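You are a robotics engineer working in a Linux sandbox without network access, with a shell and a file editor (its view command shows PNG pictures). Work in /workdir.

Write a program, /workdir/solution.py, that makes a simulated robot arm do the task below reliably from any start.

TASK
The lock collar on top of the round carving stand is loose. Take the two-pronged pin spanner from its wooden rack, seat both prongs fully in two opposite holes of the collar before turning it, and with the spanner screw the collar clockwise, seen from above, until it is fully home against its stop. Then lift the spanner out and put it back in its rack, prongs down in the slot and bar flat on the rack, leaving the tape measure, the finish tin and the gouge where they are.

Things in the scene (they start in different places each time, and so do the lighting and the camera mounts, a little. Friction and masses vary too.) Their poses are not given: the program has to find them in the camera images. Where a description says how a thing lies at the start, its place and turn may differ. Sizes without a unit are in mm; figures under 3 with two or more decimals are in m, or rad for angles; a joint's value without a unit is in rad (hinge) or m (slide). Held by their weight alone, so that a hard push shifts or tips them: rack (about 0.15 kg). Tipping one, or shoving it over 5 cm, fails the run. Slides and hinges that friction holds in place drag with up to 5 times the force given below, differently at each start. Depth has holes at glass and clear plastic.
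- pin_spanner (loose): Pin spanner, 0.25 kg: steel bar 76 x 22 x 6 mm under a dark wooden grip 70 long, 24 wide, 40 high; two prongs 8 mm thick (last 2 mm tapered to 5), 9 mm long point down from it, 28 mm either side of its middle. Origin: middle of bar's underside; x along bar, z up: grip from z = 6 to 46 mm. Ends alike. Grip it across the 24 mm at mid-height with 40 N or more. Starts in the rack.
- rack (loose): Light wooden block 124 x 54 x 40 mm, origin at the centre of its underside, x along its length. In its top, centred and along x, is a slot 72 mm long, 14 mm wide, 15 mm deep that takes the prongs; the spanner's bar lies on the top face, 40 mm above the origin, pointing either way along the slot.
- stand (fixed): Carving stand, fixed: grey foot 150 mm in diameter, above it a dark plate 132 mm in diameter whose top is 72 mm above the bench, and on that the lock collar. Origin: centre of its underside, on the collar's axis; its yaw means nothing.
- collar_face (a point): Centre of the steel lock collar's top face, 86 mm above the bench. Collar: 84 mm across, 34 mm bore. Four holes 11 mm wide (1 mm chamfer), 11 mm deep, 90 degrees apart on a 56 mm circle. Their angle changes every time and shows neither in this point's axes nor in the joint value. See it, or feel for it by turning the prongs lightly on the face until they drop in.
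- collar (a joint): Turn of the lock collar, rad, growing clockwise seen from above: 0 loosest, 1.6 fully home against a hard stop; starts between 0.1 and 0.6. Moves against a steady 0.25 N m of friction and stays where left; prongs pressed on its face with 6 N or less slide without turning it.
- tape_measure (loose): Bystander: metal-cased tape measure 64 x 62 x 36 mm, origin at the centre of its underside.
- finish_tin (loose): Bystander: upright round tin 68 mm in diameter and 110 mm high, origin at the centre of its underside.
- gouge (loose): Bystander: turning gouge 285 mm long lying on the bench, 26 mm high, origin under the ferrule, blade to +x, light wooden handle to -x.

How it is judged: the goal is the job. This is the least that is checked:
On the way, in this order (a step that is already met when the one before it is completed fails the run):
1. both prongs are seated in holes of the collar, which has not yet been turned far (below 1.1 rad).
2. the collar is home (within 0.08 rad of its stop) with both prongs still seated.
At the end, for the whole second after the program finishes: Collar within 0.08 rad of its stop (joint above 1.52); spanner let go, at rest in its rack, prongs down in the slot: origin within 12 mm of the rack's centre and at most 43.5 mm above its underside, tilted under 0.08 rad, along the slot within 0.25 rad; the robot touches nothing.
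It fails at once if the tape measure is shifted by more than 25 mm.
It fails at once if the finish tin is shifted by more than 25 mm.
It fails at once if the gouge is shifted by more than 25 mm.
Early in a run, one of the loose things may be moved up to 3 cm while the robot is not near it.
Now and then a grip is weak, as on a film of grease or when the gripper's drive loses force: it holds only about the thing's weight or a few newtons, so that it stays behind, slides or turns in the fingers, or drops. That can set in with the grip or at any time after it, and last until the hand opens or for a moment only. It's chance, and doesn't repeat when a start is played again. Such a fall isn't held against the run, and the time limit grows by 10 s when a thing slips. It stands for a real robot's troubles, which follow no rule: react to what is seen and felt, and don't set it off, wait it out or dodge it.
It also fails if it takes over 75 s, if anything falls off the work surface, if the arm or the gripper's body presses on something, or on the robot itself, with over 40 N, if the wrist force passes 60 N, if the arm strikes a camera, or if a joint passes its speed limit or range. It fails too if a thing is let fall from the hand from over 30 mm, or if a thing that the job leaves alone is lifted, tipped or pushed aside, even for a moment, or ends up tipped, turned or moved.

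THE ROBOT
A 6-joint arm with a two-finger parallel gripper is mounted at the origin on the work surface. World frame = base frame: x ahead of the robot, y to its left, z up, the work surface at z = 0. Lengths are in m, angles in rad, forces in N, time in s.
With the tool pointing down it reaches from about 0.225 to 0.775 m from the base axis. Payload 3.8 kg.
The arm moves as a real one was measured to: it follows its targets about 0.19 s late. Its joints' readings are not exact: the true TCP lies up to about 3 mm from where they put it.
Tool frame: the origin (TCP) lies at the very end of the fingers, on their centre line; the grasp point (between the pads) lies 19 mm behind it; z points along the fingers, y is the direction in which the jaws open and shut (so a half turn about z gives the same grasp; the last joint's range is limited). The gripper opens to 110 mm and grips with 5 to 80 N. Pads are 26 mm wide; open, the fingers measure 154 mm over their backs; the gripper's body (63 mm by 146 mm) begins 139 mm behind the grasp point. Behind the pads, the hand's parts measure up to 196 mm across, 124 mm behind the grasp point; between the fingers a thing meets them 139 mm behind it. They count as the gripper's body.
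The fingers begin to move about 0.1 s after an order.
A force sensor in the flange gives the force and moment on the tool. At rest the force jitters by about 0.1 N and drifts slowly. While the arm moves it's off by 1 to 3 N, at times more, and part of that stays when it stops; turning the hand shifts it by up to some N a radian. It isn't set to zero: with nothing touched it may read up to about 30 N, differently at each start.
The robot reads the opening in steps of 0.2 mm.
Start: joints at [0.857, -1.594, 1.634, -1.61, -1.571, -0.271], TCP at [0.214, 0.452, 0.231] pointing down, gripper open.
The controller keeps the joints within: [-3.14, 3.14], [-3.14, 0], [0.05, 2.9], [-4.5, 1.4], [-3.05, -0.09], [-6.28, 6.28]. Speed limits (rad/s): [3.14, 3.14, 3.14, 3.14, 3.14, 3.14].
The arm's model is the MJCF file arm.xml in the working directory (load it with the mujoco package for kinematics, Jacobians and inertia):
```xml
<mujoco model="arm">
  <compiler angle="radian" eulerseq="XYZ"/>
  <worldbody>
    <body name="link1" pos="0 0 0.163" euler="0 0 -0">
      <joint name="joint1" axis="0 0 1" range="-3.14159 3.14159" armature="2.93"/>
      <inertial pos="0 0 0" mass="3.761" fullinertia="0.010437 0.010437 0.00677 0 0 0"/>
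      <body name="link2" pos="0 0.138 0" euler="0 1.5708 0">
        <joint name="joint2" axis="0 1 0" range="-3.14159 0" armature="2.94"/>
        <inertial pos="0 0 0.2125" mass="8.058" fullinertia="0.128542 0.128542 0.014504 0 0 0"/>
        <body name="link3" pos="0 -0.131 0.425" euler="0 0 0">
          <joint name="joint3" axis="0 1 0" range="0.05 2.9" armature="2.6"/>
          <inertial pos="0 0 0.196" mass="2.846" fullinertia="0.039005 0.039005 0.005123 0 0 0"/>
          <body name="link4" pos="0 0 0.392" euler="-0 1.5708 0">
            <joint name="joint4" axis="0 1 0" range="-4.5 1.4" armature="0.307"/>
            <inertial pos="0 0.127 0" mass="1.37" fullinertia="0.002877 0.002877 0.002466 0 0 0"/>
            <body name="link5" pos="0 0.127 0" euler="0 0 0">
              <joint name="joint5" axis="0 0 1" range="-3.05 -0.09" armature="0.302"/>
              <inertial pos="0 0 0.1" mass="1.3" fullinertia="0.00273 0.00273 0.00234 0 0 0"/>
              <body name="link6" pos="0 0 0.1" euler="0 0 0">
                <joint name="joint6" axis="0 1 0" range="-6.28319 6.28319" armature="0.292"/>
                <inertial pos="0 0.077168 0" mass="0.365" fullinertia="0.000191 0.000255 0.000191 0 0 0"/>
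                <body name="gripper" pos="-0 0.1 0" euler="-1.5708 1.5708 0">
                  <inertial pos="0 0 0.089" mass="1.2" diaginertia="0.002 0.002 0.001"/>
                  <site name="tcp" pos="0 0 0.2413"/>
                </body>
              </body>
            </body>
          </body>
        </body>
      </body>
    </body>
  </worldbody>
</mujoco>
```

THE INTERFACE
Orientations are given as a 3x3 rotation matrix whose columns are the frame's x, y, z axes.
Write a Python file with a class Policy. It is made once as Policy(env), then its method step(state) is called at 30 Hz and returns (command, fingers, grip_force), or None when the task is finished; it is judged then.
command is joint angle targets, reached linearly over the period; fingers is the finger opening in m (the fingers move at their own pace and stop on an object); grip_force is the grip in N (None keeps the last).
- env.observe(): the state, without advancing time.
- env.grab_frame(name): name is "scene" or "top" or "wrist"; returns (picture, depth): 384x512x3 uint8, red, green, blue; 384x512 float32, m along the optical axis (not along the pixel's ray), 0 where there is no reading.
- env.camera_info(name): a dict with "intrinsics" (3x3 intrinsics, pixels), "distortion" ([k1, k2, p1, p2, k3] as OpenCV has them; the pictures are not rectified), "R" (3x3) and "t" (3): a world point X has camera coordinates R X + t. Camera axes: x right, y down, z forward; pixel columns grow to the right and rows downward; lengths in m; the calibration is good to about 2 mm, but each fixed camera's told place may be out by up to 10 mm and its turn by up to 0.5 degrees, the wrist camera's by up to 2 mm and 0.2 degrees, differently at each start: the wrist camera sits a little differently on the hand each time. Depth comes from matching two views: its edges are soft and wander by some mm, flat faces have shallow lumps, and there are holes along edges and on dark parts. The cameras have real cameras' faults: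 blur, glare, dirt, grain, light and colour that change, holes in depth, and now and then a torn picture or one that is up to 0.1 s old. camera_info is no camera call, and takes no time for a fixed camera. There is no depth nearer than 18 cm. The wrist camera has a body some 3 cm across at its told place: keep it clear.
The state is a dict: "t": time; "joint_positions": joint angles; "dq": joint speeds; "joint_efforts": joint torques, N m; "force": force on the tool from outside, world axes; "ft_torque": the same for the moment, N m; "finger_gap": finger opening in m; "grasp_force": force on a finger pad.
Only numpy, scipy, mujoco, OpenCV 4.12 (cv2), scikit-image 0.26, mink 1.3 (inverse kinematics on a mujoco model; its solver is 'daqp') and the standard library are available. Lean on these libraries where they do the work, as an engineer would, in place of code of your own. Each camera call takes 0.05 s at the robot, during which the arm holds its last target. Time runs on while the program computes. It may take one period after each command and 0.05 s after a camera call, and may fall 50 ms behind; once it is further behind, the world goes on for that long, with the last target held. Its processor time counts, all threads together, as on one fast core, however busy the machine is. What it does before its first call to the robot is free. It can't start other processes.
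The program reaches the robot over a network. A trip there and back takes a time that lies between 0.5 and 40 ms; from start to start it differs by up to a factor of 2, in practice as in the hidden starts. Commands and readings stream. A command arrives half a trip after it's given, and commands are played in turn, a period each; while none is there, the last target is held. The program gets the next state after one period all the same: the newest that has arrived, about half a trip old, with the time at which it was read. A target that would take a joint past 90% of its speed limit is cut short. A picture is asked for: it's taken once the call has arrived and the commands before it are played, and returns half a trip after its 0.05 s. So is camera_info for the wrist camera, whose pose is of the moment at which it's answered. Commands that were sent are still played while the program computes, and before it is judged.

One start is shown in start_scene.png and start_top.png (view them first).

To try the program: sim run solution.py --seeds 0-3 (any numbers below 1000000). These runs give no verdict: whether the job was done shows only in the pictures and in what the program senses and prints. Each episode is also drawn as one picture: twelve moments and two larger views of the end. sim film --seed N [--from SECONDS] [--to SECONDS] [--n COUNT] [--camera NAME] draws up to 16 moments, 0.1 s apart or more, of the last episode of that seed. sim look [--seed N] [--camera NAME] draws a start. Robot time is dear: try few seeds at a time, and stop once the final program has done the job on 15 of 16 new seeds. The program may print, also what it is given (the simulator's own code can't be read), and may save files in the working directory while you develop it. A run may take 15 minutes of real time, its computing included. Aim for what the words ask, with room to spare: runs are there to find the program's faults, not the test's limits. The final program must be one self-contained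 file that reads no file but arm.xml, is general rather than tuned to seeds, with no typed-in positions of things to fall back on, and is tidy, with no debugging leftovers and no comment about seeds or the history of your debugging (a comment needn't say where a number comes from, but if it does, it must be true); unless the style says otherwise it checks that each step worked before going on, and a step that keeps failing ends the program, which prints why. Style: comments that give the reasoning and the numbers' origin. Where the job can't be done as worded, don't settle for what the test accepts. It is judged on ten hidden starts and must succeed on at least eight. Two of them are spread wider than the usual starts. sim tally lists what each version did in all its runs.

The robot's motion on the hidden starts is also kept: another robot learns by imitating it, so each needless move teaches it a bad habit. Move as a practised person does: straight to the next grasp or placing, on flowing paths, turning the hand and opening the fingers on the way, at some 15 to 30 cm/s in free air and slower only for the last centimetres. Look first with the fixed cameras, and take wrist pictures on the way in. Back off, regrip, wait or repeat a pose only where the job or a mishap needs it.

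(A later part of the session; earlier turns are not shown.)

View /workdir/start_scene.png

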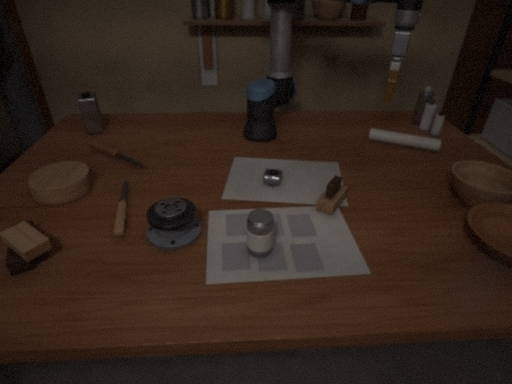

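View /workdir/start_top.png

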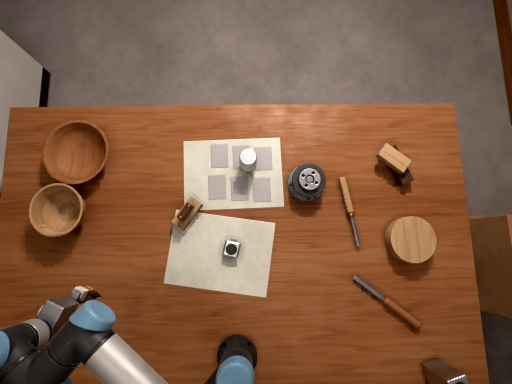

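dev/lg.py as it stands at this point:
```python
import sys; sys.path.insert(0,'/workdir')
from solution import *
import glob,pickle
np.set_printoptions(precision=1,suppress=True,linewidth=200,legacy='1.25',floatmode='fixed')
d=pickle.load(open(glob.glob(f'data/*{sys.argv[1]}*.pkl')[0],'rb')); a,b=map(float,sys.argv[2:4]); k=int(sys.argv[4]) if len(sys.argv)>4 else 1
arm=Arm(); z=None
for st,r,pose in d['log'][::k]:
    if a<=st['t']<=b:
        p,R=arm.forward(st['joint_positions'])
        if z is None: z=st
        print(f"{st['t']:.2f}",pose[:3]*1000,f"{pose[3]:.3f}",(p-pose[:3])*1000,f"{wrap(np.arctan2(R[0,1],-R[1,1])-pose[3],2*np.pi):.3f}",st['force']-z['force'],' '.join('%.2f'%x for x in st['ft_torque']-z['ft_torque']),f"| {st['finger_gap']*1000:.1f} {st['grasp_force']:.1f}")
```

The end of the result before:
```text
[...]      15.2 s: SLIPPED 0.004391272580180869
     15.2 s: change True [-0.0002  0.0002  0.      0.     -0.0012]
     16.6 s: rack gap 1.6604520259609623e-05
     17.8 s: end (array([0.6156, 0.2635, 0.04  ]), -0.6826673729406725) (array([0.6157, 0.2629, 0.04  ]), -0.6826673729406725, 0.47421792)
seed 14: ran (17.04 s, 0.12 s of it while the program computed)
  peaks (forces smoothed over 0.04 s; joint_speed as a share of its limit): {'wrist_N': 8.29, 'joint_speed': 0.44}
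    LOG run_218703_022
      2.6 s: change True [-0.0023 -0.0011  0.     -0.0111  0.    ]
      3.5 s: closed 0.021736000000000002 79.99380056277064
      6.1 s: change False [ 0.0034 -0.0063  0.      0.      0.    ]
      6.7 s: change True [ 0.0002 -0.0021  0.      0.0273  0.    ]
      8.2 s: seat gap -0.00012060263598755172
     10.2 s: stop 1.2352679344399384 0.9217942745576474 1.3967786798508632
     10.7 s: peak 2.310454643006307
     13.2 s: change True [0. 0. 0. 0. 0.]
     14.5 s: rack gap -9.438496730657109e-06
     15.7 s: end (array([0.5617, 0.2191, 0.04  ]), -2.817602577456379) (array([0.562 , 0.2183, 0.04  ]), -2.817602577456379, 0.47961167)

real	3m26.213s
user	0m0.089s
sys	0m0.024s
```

```bash
cd /workdir; echo S5; python dev/lg.py 576_488 7.5 12 2; echo S8;  python dev/lg.py 618_778 7.8 15 4; echo S9; python dev/lg.py 620_431 8.5 13 3
```

```bash
cd /workdir; echo S12; python dev/lg.py 695_479 3.1 4.5; echo S13; python dev/lg.py 699_551 6.3 8.2 2; grep -A32 -E "^seed (5|8|13|14|9|11): ran" logs/a.txt | grep -E "^seed|in hand|collar|spanner|age"
```

```text
S5
7.52 [ 433.0 -223.1  101.4] 0.305 [ 0.1 -0.0 12.4] -0.000 [0.0 0.0 0.0] 0.00 0.00 0.00 | 21.9 45.9
7.58 [ 433.0 -223.1  100.5] 0.305 [-0.1  0.1  8.4] -0.000 [-0.0 -0.8 -0.0] -0.02 -0.00 0.01 | 21.9 45.9
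7.65 [ 433.0 -223.1   99.5] 0.305 [-0.2  0.2  6.0] 0.000 [ 0.0 -0.3  0.2] -0.02 -0.00 0.01 | 21.9 45.9
7.72 [ 433.0 -223.1   98.6] 0.305 [-0.2  0.1  4.8] -0.000 [-0.4 -0.3  0.1] -0.02 0.02 0.02 | 21.9 45.9
7.78 [ 433.0 -223.1   97.7] 0.305 [-0.2  0.2  4.1] -0.000 [ 0.2 -0.6  0.5] -0.01 0.02 0.02 | 21.9 45.9
7.85 [ 433.0 -223.1   96.7] 0.305 [-0.2  0.2  3.7] 0.000 [ 0.0 -0.5  0.2] -0.03 0.01 0.02 | 21.9 45.9
7.92 [ 433.0 -223.1   95.8] 0.305 [-0.1  0.2  3.6] 0.000 [ 0.2 -0.3  0.4] -0.02 0.01 0.02 | 21.9 45.9
7.98 [ 433.0 -223.1   94.9] 0.305 [-0.2  0.2  3.4] -0.000 [-0.2 -0.2  0.5] -0.00 0.01 0.01 | 21.9 45.9
8.05 [ 433.0 -223.1   93.9] 0.305 [-0.2  0.1  3.4] 0.000 [ 0.2 -0.3  0.5] -0.01 0.00 0.01 | 21.9 45.9
8.12 [ 433.0 -223.1   93.3] 0.305 [-0.1  0.2  3.1] 0.000 [-0.0 -0.7  0.5] 0.01 0.01 0.01 | 21.9 45.9
8.18 [ 433.0 -223.1   93.0] 0.305 [-0.2  0.1  2.5] -0.000 [-0.1 -0.7  0.8] 0.00 0.01 0.01 | 21.9 45.9
8.25 [ 433.0 -223.1   92.6] 0.305 [-0.2  0.2  1.9] 0.000 [-0.2  0.0  0.8] -0.00 0.01 0.02 | 21.9 45.9
8.32 [ 433.0 -223.1   92.3] 0.305 [-0.2  0.2  1.5] 0.000 [ 0.3 -0.2  0.6] -0.00 0.00 0.01 | 21.9 45.9
8.38 [ 433.0 -223.1   92.0] 0.305 [-0.2  0.2  1.3] -0.000 [-0.2  0.1  2.1] 0.01 0.07 0.01 | 21.9 45.9
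8.45 [ 433.0 -223.1   92.7] 0.290 [0.0 0.0 0.3] 0.015 [-0.9  0.6  7.9] 0.35 0.34 0.01 | 21.9 45.9
8.52 [ 433.0 -223.0   92.7] 0.255 [ 0.1 -0.1  0.1] 0.050 [-0.9  1.0  7.9] 0.40 0.31 0.01 | 21.9 45.9
8.58 [ 433.0 -222.9   92.8] 0.200 [ 0.2 -0.2  0.0] 0.102 [-0.0  0.4  7.4] 0.21 0.15 0.04 | 21.9 45.9
8.65 [ 433.0 -222.8   92.8] 0.140 [ 0.2 -0.3  0.0] 0.151 [0.3 0.1 6.1] 0.04 -0.00 0.04 | 21.9 45.9
8.72 [ 433.0 -222.7   92.7] 0.080 [ 0.2 -0.4  0.1] 0.186 [ 0.6 -0.5  5.6] 0.01 0.00 0.03 | 21.9 45.9
8.78 [ 433.0 -222.6   92.7] 0.020 [ 0.2 -0.6  0.2] 0.207 [ 0.3 -1.5  4.2] -0.45 -0.05 0.21 | 21.9 45.9
8.85 [ 433.0 -222.5   92.7] -0.040 [ 0.1 -0.5  0.1] 0.219 [ 0.1 -1.7  4.6] -0.36 -0.06 0.32 | 22.0 45.9
8.92 [ 433.0 -222.4   92.7] -0.100 [ 0.1 -0.5  0.1] 0.226 [-0.2 -0.6  4.7] -0.19 -0.02 0.30 | 22.0 45.9
8.98 [ 433.0 -222.3   92.7] -0.160 [ 0.1 -0.5  0.2] 0.229 [-0.6 -0.3  5.1] -0.03 0.01 0.27 | 22.0 45.9
9.05 [ 433.0 -222.2   92.7] -0.220 [ 0.1 -0.4  0.1] 0.231 [-0.6  0.5  5.3] 0.13 0.04 0.24 | 22.0 45.9
9.12 [ 433.0 -222.1   92.7] -0.280 [ 0.1 -0.4  0.1] 0.232 [-0.8  1.5  6.0] 0.29 0.04 0.22 | 22.0 45.9
9.18 [ 433.1 -222.0   92.7] -0.340 [ 0.0 -0.3  0.1] 0.232 [-0.7  1.4  5.8] 0.42 0.04 0.20 | 22.0 45.9
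9.25 [ 433.1 -221.9   92.7] -0.400 [ 0.0 -0.3  0.1] 0.233 [-0.9  2.0  6.0] 0.58 0.04 0.18 | 22.0 45.9
9.32 [ 433.1 -221.7   92.7] -0.460 [ 0.0 -0.3  0.1] 0.233 [-0.9  2.7  6.1] 0.70 0.04 0.16 | 22.0 45.9
9.38 [ 433.2 -221.6   92.7] -0.520 [ 0.0 -0.2  0.1] 0.233 [-1.1  3.5  5.9] 0.84 0.01 0.13 | 22.0 45.9
9.45 [ 433.2 -221.4   92.7] -0.580 [ 0.0 -0.3  0.1] 0.233 [-1.1  3.5  5.7] 0.94 -0.05 0.09 | 22.0 45.9
9.52 [ 433.2 -221.3   92.7] -0.640 [ 0.1 -0.2  0.1] 0.233 [-0.7  3.5  6.0] 1.01 -0.11 0.07 | 22.0 45.9
9.58 [ 433.3 -221.1   92.7] -0.698 [ 0.1 -0.3  0.1] 0.230 [-1.1  4.1  6.2] 1.09 -0.19 0.05 | 22.0 45.9
9.65 [ 433.3 -221.0   92.7] -0.744 [ 0.0 -0.2  0.0] 0.217 [0.4 4.1 6.4] 1.12 -0.30 0.00 | 22.0 45.9
9.72 [ 433.4 -220.8   92.7] -0.780 [ 0.0 -0.2  0.1] 0.194 [0.8 4.8 5.5] 1.11 -0.41 -0.02 | 22.0 45.9
9.78 [ 433.5 -220.7   92.7] -0.806 [ 0.2 -0.1  0.1] 0.162 [1.1 3.8 5.4] 1.10 -0.52 -0.05 | 22.0 45.9
9.85 [ 433.5 -220.6   92.7] -0.828 [ 0.1 -0.1  0.1] 0.134 [0.8 4.3 5.6] 1.05 -0.61 -0.07 | 22.0 45.9
9.92 [ 433.5 -220.5   92.7] -0.850 [ 0.2 -0.1  0.1] 0.113 [1.1 4.5 4.8] 0.95 -0.70 -0.11 | 22.0 45.9
9.98 [ 433.6 -220.4   92.7] -0.872 [ 0.2 -0.2  0.2] 0.101 [1.4 4.0 4.7] 0.86 -0.75 -0.13 | 22.0 45.9
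10.05 [ 433.6 -220.3   92.7] -0.894 [ 0.2 -0.2  0.2] 0.094 [1.4 3.9 4.7] 0.76 -0.80 -0.14 | 22.0 45.9
10.12 [ 433.7 -220.2   92.7] -0.916 [ 0.1 -0.2  0.1] 0.090 [0.9 4.0 4.9] 0.73 -0.51 -0.02 | 22.0 45.9
10.18 [ 433.7 -220.1   92.6] -0.938 [ 0.1 -0.1  0.1] 0.088 [0.6 3.8 4.7] 0.59 -0.33 0.14 | 22.2 45.9
10.25 [ 433.8 -220.0   92.6] -0.960 [ 0.0 -0.2  0.1] 0.087 [-0.4  2.8  4.1] 0.45 -0.17 0.26 | 22.5 46.0
10.32 [ 433.8 -219.9   92.6] -0.982 [ 0.0 -0.2  0.1] 0.087 [-0.9  2.7  4.1] 0.32 -0.06 0.34 | 22.6 46.0
10.38 [ 433.8 -219.9   92.6] -1.004 [-0.0 -0.2  0.1] 0.086 [-1.1  2.5  4.3] 0.21 0.06 0.39 | 23.0 46.0
10.45 [ 433.7 -219.8   92.6] -0.970 [ 0.1 -0.2  0.1] 0.031 [-1.6  2.8  4.1] 0.12 0.16 0.47 | 23.3 46.0
10.52 [ 433.7 -219.8   92.6] -0.945 [ 0.1 -0.1  0.1] -0.016 [-2.0  2.4  3.9] 0.04 0.23 0.52 | 23.7 46.0
10.58 [ 433.6 -219.8   92.6] -0.929 [ 0.2 -0.1  0.1] -0.043 [-1.7  1.7  4.1] -0.00 0.28 0.50 | 23.9 45.9
10.65 [ 433.6 -219.8   92.6] -0.912 [ 0.2 -0.1  0.1] -0.055 [-1.6  1.9  3.8] -0.08 0.20 0.42 | 23.7 45.7
10.72 [ 433.6 -219.8   92.6] -0.895 [ 0.2 -0.1  0.1] -0.060 [-1.5  1.8  4.4] 0.01 0.27 0.34 | 23.6 45.8
10.78 [ 433.5 -219.8   92.5] -0.879 [ 0.2 -0.1  0.1] -0.062 [-1.2  1.9  4.6] 0.05 0.28 0.32 | 23.3 45.9
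10.85 [ 433.5 -219.8   92.7] -0.879 [ 0.1 -0.1 -0.1] -0.046 [-1.6  2.2  4.6] 0.07 0.27 0.29 | 23.1 45.9
10.92 [ 433.5 -219.8   94.1] -0.879 [ 0.1 -0.1 -1.5] -0.030 [-1.9  2.1  4.5] 0.06 0.26 0.23 | 22.8 45.9
10.98 [ 433.5 -219.8   97.9] -0.879 [ 0.0  0.0 -5.3] -0.017 [-1.6  2.2  3.9] 0.06 0.23 0.20 | 22.6 45.9
11.05 [ 433.5 -219.8  105.4] -0.879 [ -0.1   0.1 -12.6] -0.009 [-0.5  1.5 -0.0] -0.09 -0.03 0.19 | 22.5 46.0
11.12 [ 433.5 -219.8  116.5] -0.879 [ -0.2   0.2 -22.8] -0.005 [-0.7  1.7 -0.8] -0.00 0.05 0.19 | 22.5 45.9
11.18 [ 433.5 -219.7  129.6] -0.879 [ -0.3   0.3 -33.1] -0.002 [-0.9  2.2 -2.0] 0.08 0.12 0.16 | 22.3 45.9
11.25 [ 433.6 -219.1  142.0] -0.878 [ -0.4  -0.3 -40.3] -0.001 [ 0.3  1.2 -6.2] -0.35 -0.48 0.15 | 21.0 79.7
11.32 [ 433.8 -216.7  151.4] -0.877 [ -0.5  -2.8 -41.4] -0.002 [-1.1  2.6 -0.7] 0.10 0.15 -0.52 | 21.0 78.5
11.38 [ 434.3 -211.1  157.0] -0.874 [ -0.8  -8.5 -36.5] -0.005 [-1.3  2.6 -0.0] 0.09 0.17 -0.51 | 21.0 78.5
11.54 [ 435.2 -201.6  159.4] -0.868 [ -1.1 -14.9 -15.2] -0.009 [-1.4  1.8  1.9] 0.14 0.13 -0.52 | 21.0 78.5
11.61 [ 436.4 -188.4  160.0] -0.861 [ -2.1 -25.7  -9.9] -0.015 [-0.7  2.4  1.7] 0.07 0.14 -0.51 | 21.0 78.5
11.68 [ 437.9 -172.7  160.0] -0.852 [ -3.4 -38.3  -6.3] -0.022 [-1.5  0.4  1.2] -0.15 0.19 -0.52 | 21.0 78.5
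11.74 [ 439.4 -155.9  160.0] -0.842 [ -4.5 -48.9  -3.7] -0.029 [-1.5  0.2  0.1] -0.20 0.20 -0.50 | 21.0 78.5
11.81 [ 441.0 -138.9  160.0] -0.832 [ -5.1 -56.2  -2.1] -0.033 [-2.1  0.3  0.3] -0.13 0.19 -0.50 | 21.0 78.5
11.88 [ 442.5 -121.8  160.0] -0.822 [ -5.4 -60.7  -1.2] -0.035 [-1.1  0.0  1.4] -0.06 0.17 -0.51 | 21.0 78.5
11.94 [ 444.1 -104.8  160.0] -0.813 [ -5.4 -63.2  -0.7] -0.037 [-1.1  1.8  0.6] 0.02 0.15 -0.51 | 21.0 78.5
S8
7.80 [505.6 209.4 110.1] -2.602 [-0.2 -1.5 24.2] -0.001 [0.0 0.0 0.0] 0.00 0.00 0.00 | 22.5 31.3
7.93 [506.1 210.5 103.5] -2.604 [-0.7 -1.7 18.3] 0.002 [-0.3 -0.6  0.5] -0.04 -0.00 0.01 | 22.5 31.3
8.07 [506.1 210.6 101.4] -2.604 [-0.5 -0.9  9.1] 0.001 [ 0.0 -0.1 -0.2] -0.03 -0.02 -0.00 | 22.5 31.3
8.20 [506.1 210.6  99.6] -2.604 [-0.3 -0.3  4.9] 0.000 [-0.3 -0.7  0.7] -0.03 -0.01 0.00 | 22.5 31.3
8.33 [506.1 210.6  97.7] -2.604 [-0.3 -0.1  3.6] 0.000 [ 0.0 -0.3  1.0] -0.03 -0.01 0.00 | 22.5 31.3
8.47 [506.1 210.6  95.8] -2.604 [-0.2 -0.0  3.4] 0.000 [-0.1 -0.2  0.4] -0.03 -0.01 0.00 | 22.5 31.3
8.60 [506.1 210.6  94.0] -2.604 [-0.2 -0.1  3.3] -0.000 [-0.5 -0.5  1.1] -0.03 -0.00 -0.00 | 22.5 31.3
8.73 [506.1 210.6  93.0] -2.604 [-0.2 -0.0  2.4] -0.000 [-0.4  0.1  0.6] -0.04 -0.01 0.01 | 22.5 31.3
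8.87 [506.1 210.6  92.3] -2.604 [-0.2 -0.0  1.5] -0.000 [-0.3  0.4  0.5] -0.03 -0.00 0.01 | 22.5 31.3
9.00 [506.1 210.6  91.7] -2.604 [0.0 0.0 1.4] 0.000 [-1.1 -0.3  5.8] -0.05 0.32 0.01 | 22.5 31.3
9.13 [506.1 210.6  91.0] -2.604 [0.1 0.1 1.5] 0.000 [ 0.0 -0.3  5.6] 0.08 0.17 -0.00 | 22.5 31.3
9.27 [506.1 210.6  90.3] -2.604 [0.1 0.1 1.5] 0.000 [-0.7  0.3  5.8] 0.11 0.11 0.00 | 22.5 31.3
9.40 [506.1 210.6  89.7] -2.604 [0.2 0.1 1.5] 0.000 [-0.2  0.1  5.8] 0.11 0.09 0.00 | 22.5 31.3
9.53 [506.1 210.6  89.0] -2.604 [0.2 0.1 1.5] 0.000 [-0.7  0.6  5.5] 0.12 0.08 0.00 | 22.5 31.3
9.67 [506.1 210.6  88.3] -2.604 [0.2 0.1 1.5] 0.000 [-0.4  0.1  5.5] 0.12 0.09 0.01 | 22.5 31.3
9.80 [506.1 210.6  87.7] -2.604 [0.1 0.1 1.5] -0.000 [-0.3  0.2  5.9] 0.11 0.08 0.01 | 22.5 31.3
9.93 [506.1 210.6  87.0] -2.604 [0.2 0.1 1.5] 0.000 [-0.4  0.3  6.1] 0.12 0.08 0.00 | 22.5 31.3
10.07 [506.1 210.6  87.7] -2.634 [0.2 0.1 0.1] 0.030 [-0.8  0.5  5.8] 0.12 0.08 0.00 | 22.3 31.3
10.20 [506.1 210.5  87.7] -2.739 [ 0.1  0.1 -0.0] 0.126 [-0.1 -0.4  4.2] 0.00 -0.03 0.03 | 22.3 31.3
10.33 [506.1 210.5  87.7] -2.859 [ 0.0  0.1 -0.0] 0.193 [ 0.4 -0.4  2.9] -0.14 -0.15 0.09 | 22.3 31.3
10.47 [506.1 210.4  87.7] -2.979 [-0.0  0.1  0.1] 0.217 [-0.3  0.6  2.5] -0.15 -0.06 0.59 | 23.0 31.4
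10.60 [506.1 210.4  87.6] -3.099 [-0.0  0.2  0.1] 0.224 [0.2 1.4 3.3] -0.03 -0.09 1.06 | 21.6 79.4
10.73 [506.1 210.4  87.6] -3.219 [0.0 0.2 0.1] 0.226 [-0.5  2.2  3.5] 0.14 -0.01 1.07 | 21.6 79.4
10.87 [506.1 210.4  87.6] -3.339 [0.0 0.2 0.2] 0.226 [-0.7  3.1  3.2] 0.29 0.05 1.05 | 21.6 79.4
11.00 [506.1 210.6  87.5] -3.459 [0.0 0.2 0.2] 0.226 [-0.6  4.7  4.1] 0.39 0.07 1.06 | 21.6 79.4
11.13 [506.1 210.7  87.5] -3.579 [0.0 0.1 0.1] 0.226 [-0.4  4.9  3.9] 0.46 0.09 1.06 | 21.6 79.4
11.27 [506.1 210.9  87.5] -3.673 [0.0 0.0 0.2] 0.200 [0.3 6.5 4.5] 0.43 0.08 1.05 | 21.6 79.4
11.40 [506.1 211.1  87.5] -3.726 [ 0.1 -0.1  0.2] 0.141 [0.5 5.6 4.2] 0.23 0.08 1.03 | 21.6 79.4
11.53 [506.1 211.3  87.4] -3.770 [ 0.0 -0.2  0.2] 0.102 [0.6 4.8 4.6] -0.05 0.14 1.01 | 21.6 79.4
11.67 [506.2 211.5  87.4] -3.814 [ 0.0 -0.3  0.2] 0.089 [0.8 4.4 5.0] -0.37 0.24 1.01 | 21.6 79.4
11.80 [506.2 211.6  87.4] -3.858 [ 0.0 -0.4  0.2] 0.085 [0.2 3.4 5.9] -0.67 0.34 1.00 | 21.6 79.4
11.93 [506.2 211.7  87.4] -3.902 [ 0.0 -0.4  0.1] 0.084 [0.4 2.9 5.8] -0.89 0.43 1.00 | 21.6 79.4
12.07 [506.2 211.8  87.4] -3.946 [ 0.1 -0.4  0.2] 0.083 [0.3 2.5 6.0] -1.05 0.46 0.99 | 21.6 79.4
12.20 [506.2 211.8  87.4] -3.990 [ 0.1 -0.4  0.2] 0.083 [0.1 2.8 6.3] -1.15 0.47 0.99 | 21.6 79.4
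12.33 [506.2 211.9  87.4] -4.034 [ 0.1 -0.4  0.2] 0.083 [0.4 3.0 6.5] -1.23 0.47 0.99 | 21.6 79.4
12.47 [506.2 211.9  87.4] -4.078 [ 0.1 -0.4  0.2] 0.083 [1.2 2.3 6.7] -1.29 0.46 0.99 | 21.6 79.4
12.60 [506.3 212.0  87.4] -4.122 [ 0.0 -0.5  0.2] 0.083 [0.8 2.0 6.1] -1.36 0.47 0.98 | 21.6 79.4
12.73 [506.3 212.0  87.4] -4.166 [ 0.0 -0.5  0.2] 0.083 [1.7 2.2 6.3] -1.42 0.48 0.99 | 21.6 79.4
12.87 [506.3 212.1  87.4] -4.210 [ 0.0 -0.5  0.2] 0.083 [1.7 1.6 6.2] -1.47 0.52 0.97 | 21.6 79.4
13.00 [506.4 212.1  87.4] -4.254 [-0.0 -0.5  0.2] 0.083 [1.8 1.8 6.0] -1.54 0.58 0.97 | 21.6 79.4
13.13 [506.4 212.2  87.4] -4.298 [ 0.0 -0.5  0.2] 0.083 [1.6 1.8 5.9] -1.56 0.56 1.20 | 21.6 80.2
13.27 [506.5 212.2  87.4] -4.259 [-0.0 -0.6  0.2] 0.001 [1.9 1.4 6.2] -1.77 0.60 1.90 | 22.0 84.0
13.40 [506.6 212.3  87.4] -4.225 [-0.1 -0.6  0.2] -0.049 [1.4 0.6 6.9] -1.92 0.72 2.01 | 22.0 85.5
13.53 [506.6 212.3  87.4] -4.192 [-0.1 -0.6  0.2] -0.059 [1.1 0.3 7.3] -1.94 0.90 1.61 | 21.9 82.7
13.67 [506.6 212.3  87.4] -4.159 [-0.1 -0.6  0.1] -0.061 [0.2 0.9 7.8] -1.91 1.06 1.05 | 21.6 79.9
13.80 [506.6 212.3  87.5] -4.125 [-0.1 -0.6  0.1] -0.062 [0.1 1.5 7.6] -1.80 1.14 0.42 | 21.4 77.9
13.93 [506.6 212.3  88.9] -4.125 [ 0.0 -0.5 -1.3] -0.030 [1.2 3.4 6.4] -1.16 0.62 0.02 | 21.3 77.1
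14.07 [506.6 212.3  99.7] -4.125 [ -0.0  -0.2 -11.8] -0.009 [2.4 6.0 0.4] -0.31 0.04 -0.03 | 21.3 77.0
14.20 [506.6 212.3 123.7] -4.125 [ -0.3  -0.1 -32.0] -0.003 [ 2.2  5.9 -1.0] -0.14 0.11 -0.04 | 21.3 77.0
14.33 [506.7 209.2 147.8] -4.120 [ -0.3   3.1 -42.1] -0.007 [ 2.6  6.7 -0.5] -0.12 0.10 -0.04 | 21.3 77.0
14.47 [507.1 193.9 158.5] -4.091 [ -0.3  17.6 -30.9] -0.033 [2.6 7.3 0.6] -0.01 0.10 -0.04 | 21.3 77.0
14.69 [507.9 164.6 160.0] -4.036 [-0.8 36.6 -7.2] -0.068 [2.3 7.0 0.7] 0.12 0.13 -0.03 | 21.3 77.0
14.82 [508.8 130.2 160.0] -3.972 [-1.4 55.1 -2.5] -0.102 [1.8 8.5 0.0] 0.11 0.13 -0.04 | 21.3 77.0
14.96 [509.7  95.7 160.0] -3.907 [-1.3 62.1 -0.8] -0.115 [1.8 6.6 0.7] -0.04 0.10 -0.03 | 21.3 77.0
S9
8.52 [ 513.5 -230.2   94.0] -1.160 [-0.2  0.1  3.4] -0.000 [0.0 0.0 0.0] 0.00 0.00 0.00 | 21.0 79.8
8.62 [ 513.5 -230.2   93.2] -1.160 [-0.1  0.1  2.8] 0.000 [ 0.1  0.4 -0.4] 0.00 0.00 -0.00 | 21.0 79.8
8.72 [ 513.5 -230.2   92.7] -1.160 [-0.1  0.1  1.9] 0.000 [ 0.1  0.4 -0.2] -0.00 -0.00 -0.00 | 21.0 79.8
8.82 [ 513.5 -230.2   92.2] -1.160 [-0.2  0.1  1.4] -0.000 [ 0.2 -0.0 -0.2] -0.01 0.00 0.00 | 21.0 79.8
8.92 [ 513.5 -230.2   92.7] -1.165 [-0.0  0.0  0.4] 0.005 [-0.7  0.8  6.1] 0.27 0.33 -0.01 | 21.0 79.8
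9.02 [ 513.6 -230.1   92.8] -1.210 [ 0.2 -0.2  0.2] 0.050 [-1.7  1.4  9.8] 0.40 0.57 0.00 | 21.1 79.8
9.12 [ 513.6 -230.1   92.8] -1.295 [ 0.2 -0.2  0.2] 0.128 [-0.1  0.1  7.2] 0.13 0.04 0.04 | 21.1 79.8
9.22 [ 513.7 -230.1   92.8] -1.385 [ 0.1 -0.3  0.3] 0.186 [-2.1 -1.6  7.1] -0.42 0.73 0.12 | 21.1 79.8
9.32 [ 513.7 -230.1   92.8] -1.475 [-0.2 -0.3  0.2] 0.214 [-2.7 -1.2  4.6] -0.48 1.03 0.60 | 21.1 79.9
9.42 [ 513.7 -230.2   92.8] -1.565 [-0.3 -0.2  0.1] 0.226 [-2.5 -1.6  3.8] -0.41 0.88 1.02 | 21.3 79.8
9.52 [ 513.7 -230.2   92.8] -1.655 [-0.2 -0.1  0.1] 0.231 [-1.6 -2.1  3.7] -0.36 0.57 1.01 | 21.3 79.8
9.62 [ 513.7 -230.2   92.8] -1.745 [-0.1 -0.1  0.1] 0.232 [-0.7 -1.6  3.7] -0.31 0.27 1.00 | 21.3 79.8
9.72 [ 513.8 -230.3   92.8] -1.835 [-0.1 -0.0  0.1] 0.233 [ 0.3 -2.1  2.9] -0.26 0.03 1.00 | 21.3 79.8
9.82 [ 513.9 -230.3   92.8] -1.925 [-0.0  0.1  0.1] 0.233 [ 1.3 -2.7  3.0] -0.25 -0.20 0.99 | 21.3 79.8
9.92 [ 514.0 -230.4   92.7] -2.015 [-0.0  0.1  0.2] 0.234 [ 2.0 -2.7  2.7] -0.20 -0.39 0.98 | 21.3 79.8
10.02 [ 514.1 -230.5   92.7] -2.105 [0.1 0.2 0.2] 0.234 [ 2.5 -2.5  1.9] -0.18 -0.56 0.96 | 21.3 79.8
10.12 [ 514.2 -230.6   92.7] -2.187 [0.1 0.2 0.2] 0.226 [ 2.5 -3.0  2.6] -0.15 -0.68 0.96 | 21.3 79.8
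10.22 [ 514.3 -230.6   92.7] -2.245 [0.1 0.2 0.2] 0.194 [ 2.4 -2.3  2.4] -0.13 -0.77 0.95 | 21.3 79.8
10.32 [ 514.3 -230.7   92.6] -2.281 [0.2 0.2 0.2] 0.148 [ 3.2 -3.0  2.8] -0.09 -0.81 0.93 | 21.3 79.8
10.42 [ 514.4 -230.8   92.6] -2.314 [0.2 0.2 0.3] 0.114 [ 3.1 -3.5  2.3] -0.08 -0.77 0.91 | 21.3 79.8
10.52 [ 514.5 -230.9   92.6] -2.347 [0.2 0.2 0.2] 0.097 [ 2.5 -3.3  3.0] 0.02 -0.69 0.89 | 21.3 79.8
10.62 [ 514.6 -231.0   92.6] -2.380 [0.2 0.2 0.3] 0.090 [ 2.3 -2.7  3.2] 0.12 -0.57 0.89 | 21.3 79.8
10.72 [ 514.6 -231.0   92.6] -2.413 [0.2 0.2 0.3] 0.088 [ 1.6 -2.8  3.9] 0.20 -0.45 0.88 | 21.3 79.8
10.82 [ 514.6 -231.1   92.6] -2.446 [0.2 0.3 0.2] 0.087 [ 1.6 -2.5  4.4] 0.27 -0.36 0.88 | 21.3 79.8
10.92 [ 514.7 -231.2   92.6] -2.479 [0.2 0.3 0.3] 0.087 [ 1.2 -2.5  4.6] 0.36 -0.31 0.87 | 21.3 79.8
11.02 [ 514.7 -231.2   92.6] -2.512 [0.1 0.2 0.2] 0.087 [ 0.3 -2.8  4.3] 0.18 0.03 1.10 | 21.4 79.9
11.12 [ 514.7 -231.3   92.6] -2.545 [0.1 0.2 0.2] 0.087 [-0.6 -3.2  4.5] 0.14 0.15 1.29 | 21.7 79.9
11.22 [ 514.6 -231.4   92.6] -2.495 [0.1 0.2 0.2] 0.004 [-0.6 -3.1  4.0] 0.21 0.15 1.44 | 22.2 79.9
11.32 [ 514.6 -231.4   92.5] -2.470 [0.2 0.3 0.2] -0.042 [-0.6 -3.0  4.1] 0.26 0.20 1.52 | 22.5 79.8
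11.42 [ 514.6 -231.4   92.5] -2.445 [0.2 0.3 0.2] -0.057 [-0.5 -3.0  4.3] 0.38 0.15 1.27 | 22.3 79.3
11.52 [ 514.6 -231.5   92.5] -2.420 [0.2 0.3 0.1] -0.061 [-0.5 -3.2  3.8] 0.29 0.23 1.14 | 22.0 79.7
11.62 [ 514.5 -231.5   92.5] -2.395 [0.2 0.2 0.1] -0.063 [-1.1 -3.0  3.3] 0.28 0.23 1.02 | 21.7 79.7
11.72 [ 514.5 -231.6   92.5] -2.370 [0.1 0.2 0.1] -0.063 [-0.4 -2.9  3.2] 0.31 0.24 0.86 | 21.6 79.7
11.82 [ 514.5 -231.6   92.5] -2.345 [0.1 0.2 0.1] -0.064 [-0.8 -2.6  3.2] 0.27 0.27 0.69 | 21.3 79.8
11.92 [ 514.4 -231.6   92.5] -2.320 [0.1 0.2 0.1] -0.064 [-0.6 -3.0  3.3] 0.33 0.24 0.46 | 21.3 79.7
12.02 [ 514.4 -231.6   92.5] -2.304 [0.1 0.2 0.1] -0.056 [-0.1 -2.4  3.3] 0.33 0.27 0.26 | 21.1 79.7
12.12 [ 514.4 -231.6   94.0] -2.304 [ 0.0  0.1 -1.5] -0.031 [-0.4 -1.7  2.9] 0.31 0.25 0.04 | 21.1 79.7
12.22 [ 514.4 -231.6  101.1] -2.304 [-0.0  0.1 -8.5] -0.013 [ 0.5 -3.0  0.7] 0.10 0.09 -0.12 | 21.1 79.7
12.32 [ 514.4 -231.6  116.4] -2.304 [ -0.2   0.2 -22.8] -0.005 [ 0.4 -2.7 -1.3] 0.07 0.05 -0.13 | 21.1 79.8
12.42 [ 514.5 -231.4  136.0] -2.304 [ -0.3   0.0 -37.3] -0.002 [-0.2 -3.0 -1.6] 0.09 0.06 -0.14 | 21.1 79.8
12.52 [ 515.3 -228.7  151.4] -2.306 [ -1.1  -2.8 -41.4] 0.001 [ 0.6 -3.2 -2.0] 0.10 0.08 -0.14 | 21.1 79.8
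12.62 [ 518.3 -219.1  158.5] -2.311 [ -3.7 -12.2 -32.5] 0.007 [ 0.4 -2.4 -1.0] 0.04 0.10 -0.13 | 21.1 79.8
12.81 [ 523.8 -201.3  160.0] -2.323 [ -7.4 -24.9  -9.9] 0.015 [-0.5 -3.5  0.3] 0.05 0.08 -0.14 | 21.1 79.8
12.91 [ 530.9 -178.1  160.0] -2.337 [-13.1 -42.5  -4.8] 0.026 [-0.5 -4.8  0.2] -0.16 0.17 -0.15 | 21.1 79.8
```

```text
S12
3.12 [569.6 281.9  47.0] -0.568 [-0.0  0.2  2.2] 0.001 [0.0 0.0 0.0] 0.00 0.00 0.00 | 55.8 0.0
3.16 [569.6 281.9  47.0] -0.568 [-0.0  0.1  1.6] 0.001 [-0.2 -0.3 -0.1] -0.01 -0.00 0.01 | 51.7 0.0
3.19 [569.6 281.9  47.0] -0.568 [-0.1  0.1  1.1] 0.001 [-0.2 -0.4  0.1] -0.00 -0.01 0.01 | 46.7 0.0
3.23 [569.6 281.9  47.0] -0.568 [-0.1  0.1  0.8] 0.000 [-0.5  0.0  0.0] -0.00 -0.02 0.02 | 41.2 0.0
3.26 [569.6 281.9  47.0] -0.568 [-0.0 -0.0  0.6] 0.000 [0.1 0.1 0.2] -0.00 -0.02 0.01 | 35.4 0.0
3.29 [569.6 281.9  47.0] -0.568 [-0.0  0.0  0.4] 0.000 [-0.1  0.1  0.3] 0.00 -0.02 0.01 | 29.5 0.0
3.33 [569.6 281.9  47.0] -0.568 [-0.0 -0.0  0.2] 0.000 [-3.2 -5.5  2.0] -1.20 0.69 0.03 | 23.6 5.7
3.36 [569.6 281.9  47.0] -0.568 [-0.0  0.0  0.2] 0.000 [-0.7  0.1  2.2] -0.03 0.14 0.01 | 21.7 80.0
3.48 [569.6 281.9  47.2] -0.568 [ 0.1 -0.0  0.1] -0.000 [-0.5 -0.3  1.5] -0.07 0.08 0.01 | 21.1 80.5
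3.52 [569.6 281.9  47.6] -0.568 [ 0.1  0.0 -0.4] -0.000 [-0.9 -0.3  2.0] -0.04 0.09 0.03 | 22.6 24.9
3.55 [569.6 281.9  48.5] -0.568 [ 0.1  0.0 -1.3] 0.000 [-0.8  0.4  1.4] -0.01 0.02 0.03 | 23.4 13.4
3.58 [569.6 281.9  49.9] -0.568 [ 0.0  0.0 -2.8] 0.000 [-0.4  0.0  1.0] 0.01 -0.03 0.03 | 23.4 11.5
3.62 [569.6 281.9  52.1] -0.568 [ 0.1  0.0 -4.9] 0.000 [-0.1  0.4  0.8] 0.03 -0.07 0.03 | 23.4 11.1
3.65 [569.6 281.9  55.2] -0.568 [ 0.1 -0.0 -8.0] -0.000 [ 0.3  0.3 -0.4] 0.06 -0.19 0.02 | 23.4 10.9
3.68 [569.6 281.9  59.3] -0.568 [ -0.0  -0.0 -12.0] -0.000 [ 0.2  0.2 -1.0] 0.07 -0.12 0.02 | 23.4 10.9
3.72 [569.6 281.9  64.2] -0.568 [ -0.1   0.0 -16.6] 0.000 [-0.1  0.7 -1.3] 0.11 -0.11 0.02 | 23.4 10.9
3.75 [569.6 281.9  70.1] -0.568 [ -0.2   0.0 -21.8] 0.000 [ 0.0  0.7 -1.9] 0.11 -0.11 0.02 | 23.4 10.9
3.78 [569.6 281.9  76.7] -0.568 [ -0.2  -0.0 -27.4] 0.000 [-0.4  0.3 -1.9] 0.12 -0.11 0.02 | 23.4 10.9
3.82 [569.6 281.8  83.9] -0.568 [ -0.2  -0.0 -33.0] -0.000 [-0.2  0.4 -2.1] 0.12 -0.09 0.02 | 23.4 10.9
3.85 [569.6 281.7  91.6] -0.567 [ -0.2   0.2 -38.5] -0.001 [ 0.1  1.0 -2.6] 0.13 -0.09 0.01 | 23.4 10.9
3.88 [569.4 281.3  99.5] -0.566 [ -0.0   0.6 -43.4] -0.002 [-0.1  0.4 -2.6] 0.12 -0.08 0.01 | 23.3 10.9
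3.92 [569.2 280.4 107.5] -0.563 [  0.2   1.4 -47.8] -0.005 [-0.2  1.0 -2.5] 0.09 -0.09 0.02 | 23.3 10.9
3.95 [568.8 278.9 115.4] -0.558 [  0.7   2.9 -51.2] -0.010 [ 0.2  0.9 -2.0] 0.06 -0.06 0.02 | 23.1 10.9
3.98 [568.1 276.7 123.1] -0.551 [  1.3   5.2 -53.7] -0.017 [ 0.3  0.9 -1.5] 0.05 -0.04 0.03 | 22.8 10.9
4.02 [567.2 273.5 130.3] -0.540 [  2.3   8.3 -55.1] -0.027 [ 0.5  1.3 -1.4] 0.13 -0.09 0.01 | 22.2 10.9
4.05 [566.1 269.4 136.9] -0.527 [  3.5  12.2 -55.4] -0.040 [-0.3  1.8 -1.1] 0.19 -0.11 0.01 | 21.0 10.7
4.08 [564.6 264.4 142.8] -0.510 [  5.0  16.9 -54.4] -0.055 [-0.3  1.9 -0.8] 0.06 -0.02 0.01 | 12.2 0.0
4.12 [564.6 264.4 142.8] -0.510 [  4.9  16.2 -47.3] -0.053 [ 0.0  0.7 -0.3] 0.10 -0.03 -0.00 | 5.9 0.0
4.15 [564.6 264.4 142.8] -0.510 [  4.6  15.1 -40.1] -0.049 [-0.3  1.3 -1.1] 0.11 -0.05 0.01 | 3.0 0.0
4.18 [564.6 264.4 142.8] -0.510 [  4.2  13.5 -32.8] -0.043 [-0.3  1.4  0.2] 0.14 -0.05 0.01 | 1.5 0.0
4.22 [564.6 264.4 142.8] -0.510 [  3.7  11.2 -25.8] -0.036 [-0.5  1.1  0.6] 0.00 0.01 0.01 | 0.8 0.0
4.25 [564.6 264.4 142.8] -0.510 [  3.2   8.9 -19.4] -0.028 [0.4 1.0 1.2] -0.10 0.01 0.01 | 0.5 0.0
4.28 [564.6 264.4 142.8] -0.510 [  2.7   6.7 -14.2] -0.022 [-0.9 -0.1  1.3] -0.12 0.02 0.00 | 3.5 0.0
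4.32 [564.6 264.4 142.8] -0.510 [  2.1   5.0 -10.2] -0.016 [-0.2  0.6  0.6] -0.12 0.03 0.00 | 12.0 0.0
4.35 [564.6 264.4 142.8] -0.510 [ 1.7  3.7 -7.3] -0.012 [0.1 0.3 0.3] -0.11 0.02 -0.00 | 23.4 0.0
4.38 [564.6 264.4 142.8] -0.510 [ 1.3  2.7 -5.2] -0.009 [ 0.2 -0.1  0.5] -0.09 0.02 0.00 | 36.0 0.0
4.42 [564.6 264.4 142.8] -0.510 [ 1.0  1.9 -3.7] -0.007 [-0.0  0.1  0.3] -0.06 0.00 -0.01 | 47.0 0.0
4.45 [564.6 264.4 142.8] -0.510 [ 0.7  1.4 -2.6] -0.005 [-0.3  0.1  0.5] -0.05 0.01 -0.00 | 52.6 0.0
4.48 [564.6 264.4 142.8] -0.510 [ 0.5  1.0 -1.8] -0.003 [ 0.0 -0.1  0.0] -0.06 0.01 0.00 | 55.3 0.0
S13
6.31 [577.6  29.8 160.0] -0.258 [12.0 64.7 -0.1] -0.132 [0.0 0.0 0.0] 0.00 0.00 0.00 | 21.7 80.0
6.38 [574.6  13.0 160.0] -0.224 [12.0 64.7 -0.1] -0.132 [ 0.2 -0.6  0.5] -0.00 -0.00 0.00 | 21.7 80.0
6.44 [571.6  -3.8 160.0] -0.190 [12.0 64.8 -0.2] -0.132 [ 0.4 -1.3 -0.1] -0.01 0.00 -0.02 | 21.7 80.0
6.51 [568.7 -20.6 160.0] -0.156 [12.1 64.8 -0.2] -0.132 [ 0.2 -0.6 -0.5] -0.02 0.01 -0.01 | 21.7 80.0
6.58 [565.7 -37.4 160.0] -0.122 [12.0 64.8 -0.2] -0.132 [ 0.5 -0.9 -0.4] -0.02 0.00 -0.02 | 21.7 80.0
6.64 [562.7 -54.2 160.0] -0.088 [12.1 64.8 -0.2] -0.132 [ 0.0 -0.5 -0.4] -0.02 0.01 -0.02 | 21.7 80.0
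6.71 [559.8 -70.9 160.0] -0.053 [12.1 64.8 -0.2] -0.132 [-0.4 -0.8 -0.3] -0.03 0.00 -0.03 | 21.7 80.0
6.78 [556.8 -87.7 160.0] -0.019 [12.0 64.9 -0.2] -0.132 [ 1.1 -1.0 -0.8] -0.03 0.00 -0.03 | 21.7 80.0
6.84 [ 553.8 -104.5  160.0] 0.015 [12.1 64.9 -0.2] -0.132 [ 0.8 -0.5  0.1] -0.03 0.01 -0.03 | 21.7 80.0
6.91 [ 550.8 -121.3  160.0] 0.049 [12.1 64.9 -0.2] -0.132 [ 0.1 -0.1 -0.2] -0.04 0.01 -0.05 | 21.7 80.0
6.97 [ 547.9 -138.1  160.0] 0.083 [12.1 64.9 -0.2] -0.132 [ 0.2 -1.2 -0.5] -0.04 0.02 -0.03 | 21.7 80.0
7.04 [ 544.8 -154.9  160.0] 0.117 [12.1 65.0 -0.2] -0.132 [ 1.5 -2.0 -0.5] -0.05 0.01 -0.03 | 21.7 80.0
7.20 [ 540.6 -172.3  160.0] 0.154 [ 9.7 45.0 -0.2] -0.095 [ 0.5 -2.8  0.3] -0.57 0.08 -0.03 | 21.9 44.6
7.27 [ 534.7 -190.0  160.0] 0.195 [13.5 52.8 -0.3] -0.115 [0.8 0.3 0.9] 0.07 -0.01 -0.03 | 23.0 20.7
7.33 [ 529.2 -205.9  160.0] 0.232 [16.9 57.9 -0.3] -0.128 [1.6 0.3 0.0] 0.17 -0.08 -0.04 | 20.8 80.0
7.40 [ 526.0 -217.8  160.0] 0.258 [17.0 56.3 -0.2] -0.124 [1.6 0.4 0.8] 0.07 -0.09 -0.03 | 20.8 80.0
7.47 [ 524.6 -225.3  159.3] 0.273 [14.1 48.6  0.5] -0.106 [ 1.1 -0.7  0.8] -0.09 -0.01 -0.03 | 20.8 80.0
7.53 [ 523.9 -229.1  156.6] 0.281 [10.3 37.5  3.1] -0.081 [ 0.7 -1.6  1.0] -0.25 0.07 -0.02 | 20.8 80.0
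7.60 [ 523.7 -230.4  150.6] 0.283 [ 6.7 25.8  9.0] -0.056 [ 0.7 -1.9  0.9] -0.33 0.10 -0.01 | 20.8 80.0
7.67 [ 523.6 -230.6  140.9] 0.284 [ 4.1 15.9 18.1] -0.035 [ 0.9 -1.5  1.1] -0.35 0.10 -0.01 | 20.8 80.0
7.73 [ 523.6 -230.6  129.1] 0.284 [ 2.3  9.0 27.8] -0.021 [ 1.8 -1.0  0.8] -0.32 0.06 -0.01 | 20.8 80.0
7.80 [ 523.6 -230.6  118.2] 0.284 [ 1.3  4.8 34.4] -0.011 [ 1.3 -0.6  1.8] -0.25 0.05 -0.02 | 20.8 80.0
7.96 [ 523.0 -230.9  111.3] 0.283 [ 0.8  1.3 22.9] -0.002 [ 1.5 -0.7 -0.6] -0.13 0.03 -0.01 | 20.8 80.0
8.03 [ 522.0 -231.3  108.8] 0.283 [ 1.6  1.2 19.6] -0.001 [ 1.7 -0.2  0.7] -0.10 -0.00 -0.01 | 20.8 80.0
8.09 [ 521.4 -231.5  107.5] 0.283 [ 2.1  1.1 15.1] 0.000 [ 1.5 -0.4  0.3] -0.11 -0.03 -0.00 | 20.8 80.0
8.16 [ 521.4 -231.5  106.4] 0.283 [ 1.7  1.0 10.6] 0.000 [ 1.7 -0.4 -0.6] -0.09 -0.01 -0.01 | 20.8 80.0
seed 5: ran (17.62 s, 0.14 s of it while the program computed)
      0.0 s: top collar (array([ 0.4332, -0.2225,  0.086 ]), 0.2781618495365962, 4.0, 0.52167976, 0.8467994)
      1.6 s: view age 0.033 level -0.004
      1.6 s: spanner None
      2.4 s: view age 0.033 level 0.0001
      2.4 s: spanner (array([0.4783, 0.2049, 0.04  ]), -0.6359799509793552)
      3.4 s: in hand (array([ 0.0017, -0.0017, -0.0345]), -0.00642091424039643, 0.42948323)
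      4.3 s: in hand (array([ 0.0018, -0.0017, -0.0388]), -0.001385191974225338, 0.44598114)
      5.5 s: in hand (array([ 0.0017, -0.0018, -0.0388]), -0.0029490886507594102, 0.46878862)
      5.5 s: collar (array([ 0.4392, -0.2313,  0.086 ]), 0.3108867730114898, 4.0, 0.55047804, 0.8655586)
      6.3 s: in hand (array([ 0.0018, -0.0018, -0.0388]), -0.004361438908598879, 0.47374582)
      6.3 s: collar (array([ 0.4347, -0.2212,  0.086 ]), 0.28361600344907845, 2.1826754, 0.59994507, 0.41105807)
      7.0 s: in hand (array([ 0.0018, -0.0018, -0.0387]), 0.0001862977130404009, 0.48225516)
      7.0 s: collar (array([ 0.4342, -0.221 ,  0.086 ]), 0.30543261909900754, 1.3192196, 0.4937984, 0.3829192)
     11.5 s: in hand (array([ 0.0032, -0.0016, -0.0346]), -0.007140982849813377, 0.36351097)
     13.0 s: in hand (array([ 0.0032, -0.0017, -0.0345]), -0.0024215647296455894, 0.41350093)
     13.7 s: in hand (array([ 0.0032, -0.0017, -0.0346]), -0.004924869584686115, 0.4178805)
seed 8: ran (20.57 s, 0.11 s of it while the program computed)
      0.0 s: top collar (array([0.5069, 0.2026, 0.086 ]), 0.5126904677733343, 4.0, 0.5543289, 0.9098239)
      3.1 s: spanner (array([ 0.5182, -0.2212,  0.04  ]), -3.3439861627121314)
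      3.9 s: view age 0.033 level -0.0026
      3.9 s: spanner (array([ 0.5167, -0.2216,  0.04  ]), -3.3328750516010204)
      4.8 s: in hand (array([ 0.0003, -0.0007, -0.0369]), -0.004116950858681601, 0.43040317)
      5.7 s: in hand (array([ 0.0004, -0.0006, -0.0387]), -0.004173393207190608, 0.49497598)
      7.0 s: in hand (array([ 0.0004, -0.0006, -0.0388]), -0.007273994084519266, 0.5186402)
      7.0 s: collar (array([0.5054, 0.2081, 0.086 ]), 0.5399612373357456, 4.0, 0.49854574, 0.93434256)
      7.7 s: in hand (array([ 0.0005, -0.0006, -0.0388]), -0.003467000754890167, 0.5197779)
      7.7 s: collar (array([0.5061, 0.2098, 0.086 ]), 0.5181446216858165, 1.5336344, 0.67132336, 0.42751357)
     14.6 s: in hand (array([ 0.0001,  0.0003, -0.0443]), -0.002911473035655843, 0.23215334)
     16.0 s: in hand (array([ 0.0003, -0.0013, -0.0443]), -0.003979012626414019, 0.32010952)
     16.7 s: view age 0.033 level -0.0025
     16.7 s: in hand (array([ 0.0003, -0.0013, -0.0442]), -0.0008455431938965968, 0.30048737)
seed 9: ran (18.78 s, 0.14 s of it while the program computed)
      0.0 s: top collar (array([ 0.5218, -0.2278,  0.086 ]), 0.3817907738737596, 4.0, 0.45272517, 0.8640776)
      2.3 s: spanner (array([0.6318, 0.1467, 0.04  ]), -2.610530381142702)
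      3.0 s: spanner (array([0.6309, 0.1448, 0.04  ]), -2.5899394832636347)
      4.0 s: in hand (array([ 0.0008, -0.0013, -0.0376]), -0.004413895696839056, 0.4183155)
      4.9 s: in hand (array([ 0.0009, -0.0013, -0.0388]), 0.0026471111058211766, 0.3793151)
      6.0 s: in hand (array([ 0.0008, -0.0014, -0.0388]), 0.0029426149206823976, 0.3999243)
      6.0 s: collar (array([ 0.5264, -0.2325,  0.086 ]), -0.06544984694978735, 0.0, 1.9045525e-09, 1.8503718e-17)
      6.8 s: in hand (array([ 0.0007, -0.0016, -0.0388]), 0.0008897400358983848, 0.37724164)
      6.8 s: collar (array([ 0.5154, -0.23  ,  0.086 ]), 0.4199698512611355, 1.5921348, 0.588589, 0.3949317)
      7.5 s: in hand (array([ 0.0007, -0.0016, -0.0388]), -0.0005961768494545791, 0.37758872)
      7.5 s: collar (array([ 0.5151, -0.2303,  0.086 ]), 0.3981532356112064, 1.3542974, 0.41406322, 0.4000329)
     12.7 s: in hand (array([ 0.0003, -0.0014, -0.0394]), -0.0006981317469585218, 0.4210385)
     14.0 s: in hand (array([ 0.0002, -0.0014, -0.0394]), 5.523564594225137e-06, 0.43033758)
     14.8 s: in hand (array([ 0.0002, -0.0014, -0.0394]), 0.002194248140818165, 0.40774968)
seed 11: ran (19.0 s, 0.16 s of it while the program computed)
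      0.0 s: top collar (array([0.4807, 0.0774, 0.086 ]), -0.8508480103472357, 4.0, 0.0, 0.8848116)
      3.0 s: spanner None
      3.7 s: view age 0.033 level 0.0007
      3.7 s: spanner (array([ 0.468, -0.224,  0.04 ]), -0.48404833122894136)
      4.5 s: spanner (array([ 0.4686, -0.2258,  0.04  ]), -0.47664092382153406)
      5.8 s: in hand (array([-0.0002, -0.0017, -0.0351]), -0.001727238185572797, 0.46139827)
      6.7 s: in hand (array([-0.0006, -0.0016, -0.0388]), -0.0019349272475076426, 0.46635014)
      7.4 s: in hand (array([-0.0004, -0.0017, -0.0387]), -0.0025429698645859783, 0.41547942)
      7.4 s: collar (array([0.4979, 0.09  , 0.086 ]), -0.5672320068981571, 2.492816, 0.43514872, 0.56541055)
      8.3 s: in hand (array([-0.0008, -0.0018, -0.0387]), -0.0022770450465699173, 0.40213984)
      8.3 s: collar (array([0.4982, 0.0889, 0.086 ]), -0.5835944686356039, 1.3233746, 0.52591544, 0.41220996)
     13.3 s: in hand (array([-0.0005, -0.0016, -0.0388]), -0.0048950581514253175, 0.4720539)
     14.3 s: in hand (array([-0.0006, -0.0016, -0.0388]), -0.0036278522395865385, 0.4582549)
     15.0 s: in hand (array([-0.0004, -0.0017, -0.0387]), -0.0034782608116186425, 0.45986122)
seed 13: ran (19.09 s, 0.05 s of it while the program computed)
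      0.0 s: top collar (array([ 0.5323, -0.2242,  0.086 ]), 0.26179938779914946, 4.0, 0.4813479, 0.8996215)
      2.0 s: spanner None
      2.7 s: spanner (array([0.6184, 0.2607, 0.04  ]), -0.7266456803941862)
      3.4 s: spanner (array([0.6185, 0.2607, 0.04  ]), -0.7266456803941863)
      4.7 s: in hand (array([ 0.0005, -0.002 , -0.0378]), -0.00588017749134134, 0.3759532)
      5.6 s: view age 0.067 level 0.003
      5.6 s: in hand (array([ 0.0006, -0.002 , -0.0388]), -0.0026931402575480893, 0.37312883)
      7.1 s: in hand (array([ 0.0005, -0.0022, -0.0389]), -0.002323564317063856, 0.44766125)
      7.1 s: collar (array([ 0.5236, -0.2286,  0.086 ]), 0.28361600344907845, 4.0, 0.5185295, 0.92907685)
      7.9 s: in hand (array([ 0.0007, -0.0022, -0.0347]), 0.007630832631162056, 0.4800279)
      7.9 s: collar (array([ 0.521 , -0.2293,  0.086 ]), 0.2781618495365962, 1.5555556, 0.654936, 0.45318413)
     12.8 s: in hand (array([ 0.0005, -0.002 , -0.0347]), 0.00799427815379536, 0.3700398)
     14.5 s: in hand (array([ 0.0005, -0.002 , -0.0348]), 0.0067403148422594625, 0.37341022)
     15.2 s: in hand (array([ 0.0008, -0.002 , -0.0347]), 0.0055639616760206284, 0.36844784)
seed 14: ran (17.04 s, 0.12 s of it while the program computed)
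      0.0 s: top collar (array([ 0.6534, -0.1006,  0.086 ]), 0.03817907738737601, 4.0, 0.52190024, 0.84169817)
      1.9 s: spanner (array([0.5636, 0.2196, 0.04  ]), -2.800325837394358)
      2.6 s: spanner (array([0.5613, 0.2185, 0.04  ]), -2.811436948505469)
      3.6 s: in hand (array([ 0.0002, -0.0016, -0.0357]), -0.005682358093809215, 0.43010625)
      4.5 s: in hand (array([-0.    , -0.0014, -0.0388]), -0.0033373736527399765, 0.39549017)
      5.3 s: in hand (array([ 0.0001, -0.0019, -0.0388]), -0.00506002949698799, 0.5341634)
      5.3 s: collar (array([ 0.6563, -0.1035,  0.086 ]), 0.5399612373357456, 0.0, 1.1051687e-09, 0.041796938)
      6.1 s: in hand (array([-0.0001, -0.0018, -0.0388]), -0.002234367987640193, 0.5513258)
      6.1 s: collar (array([ 0.6568, -0.1069,  0.086 ]), 0.06544984694978741, 0.51612496, 0.22757792, 0.31265426)
      6.7 s: in hand (array([ 0.0001, -0.0018, -0.0388]), -0.007522174529896271, 0.5563019)
      6.7 s: collar (array([ 0.6569, -0.109 ,  0.086 ]), 0.06544984694978741, 0.83767897, 0.5746586, 0.38012177)
     11.4 s: in hand (array([ 0.0001, -0.0016, -0.0388]), -0.0025912974254144647, 0.4313331)
     12.5 s: in hand (array([-0.0001, -0.0014, -0.0388]), -0.0024773852669733054, 0.40144807)
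     13.2 s: in hand (array([ 0.0002, -0.0014, -0.0388]), -0.002594089876980952, 0.4225791)
```

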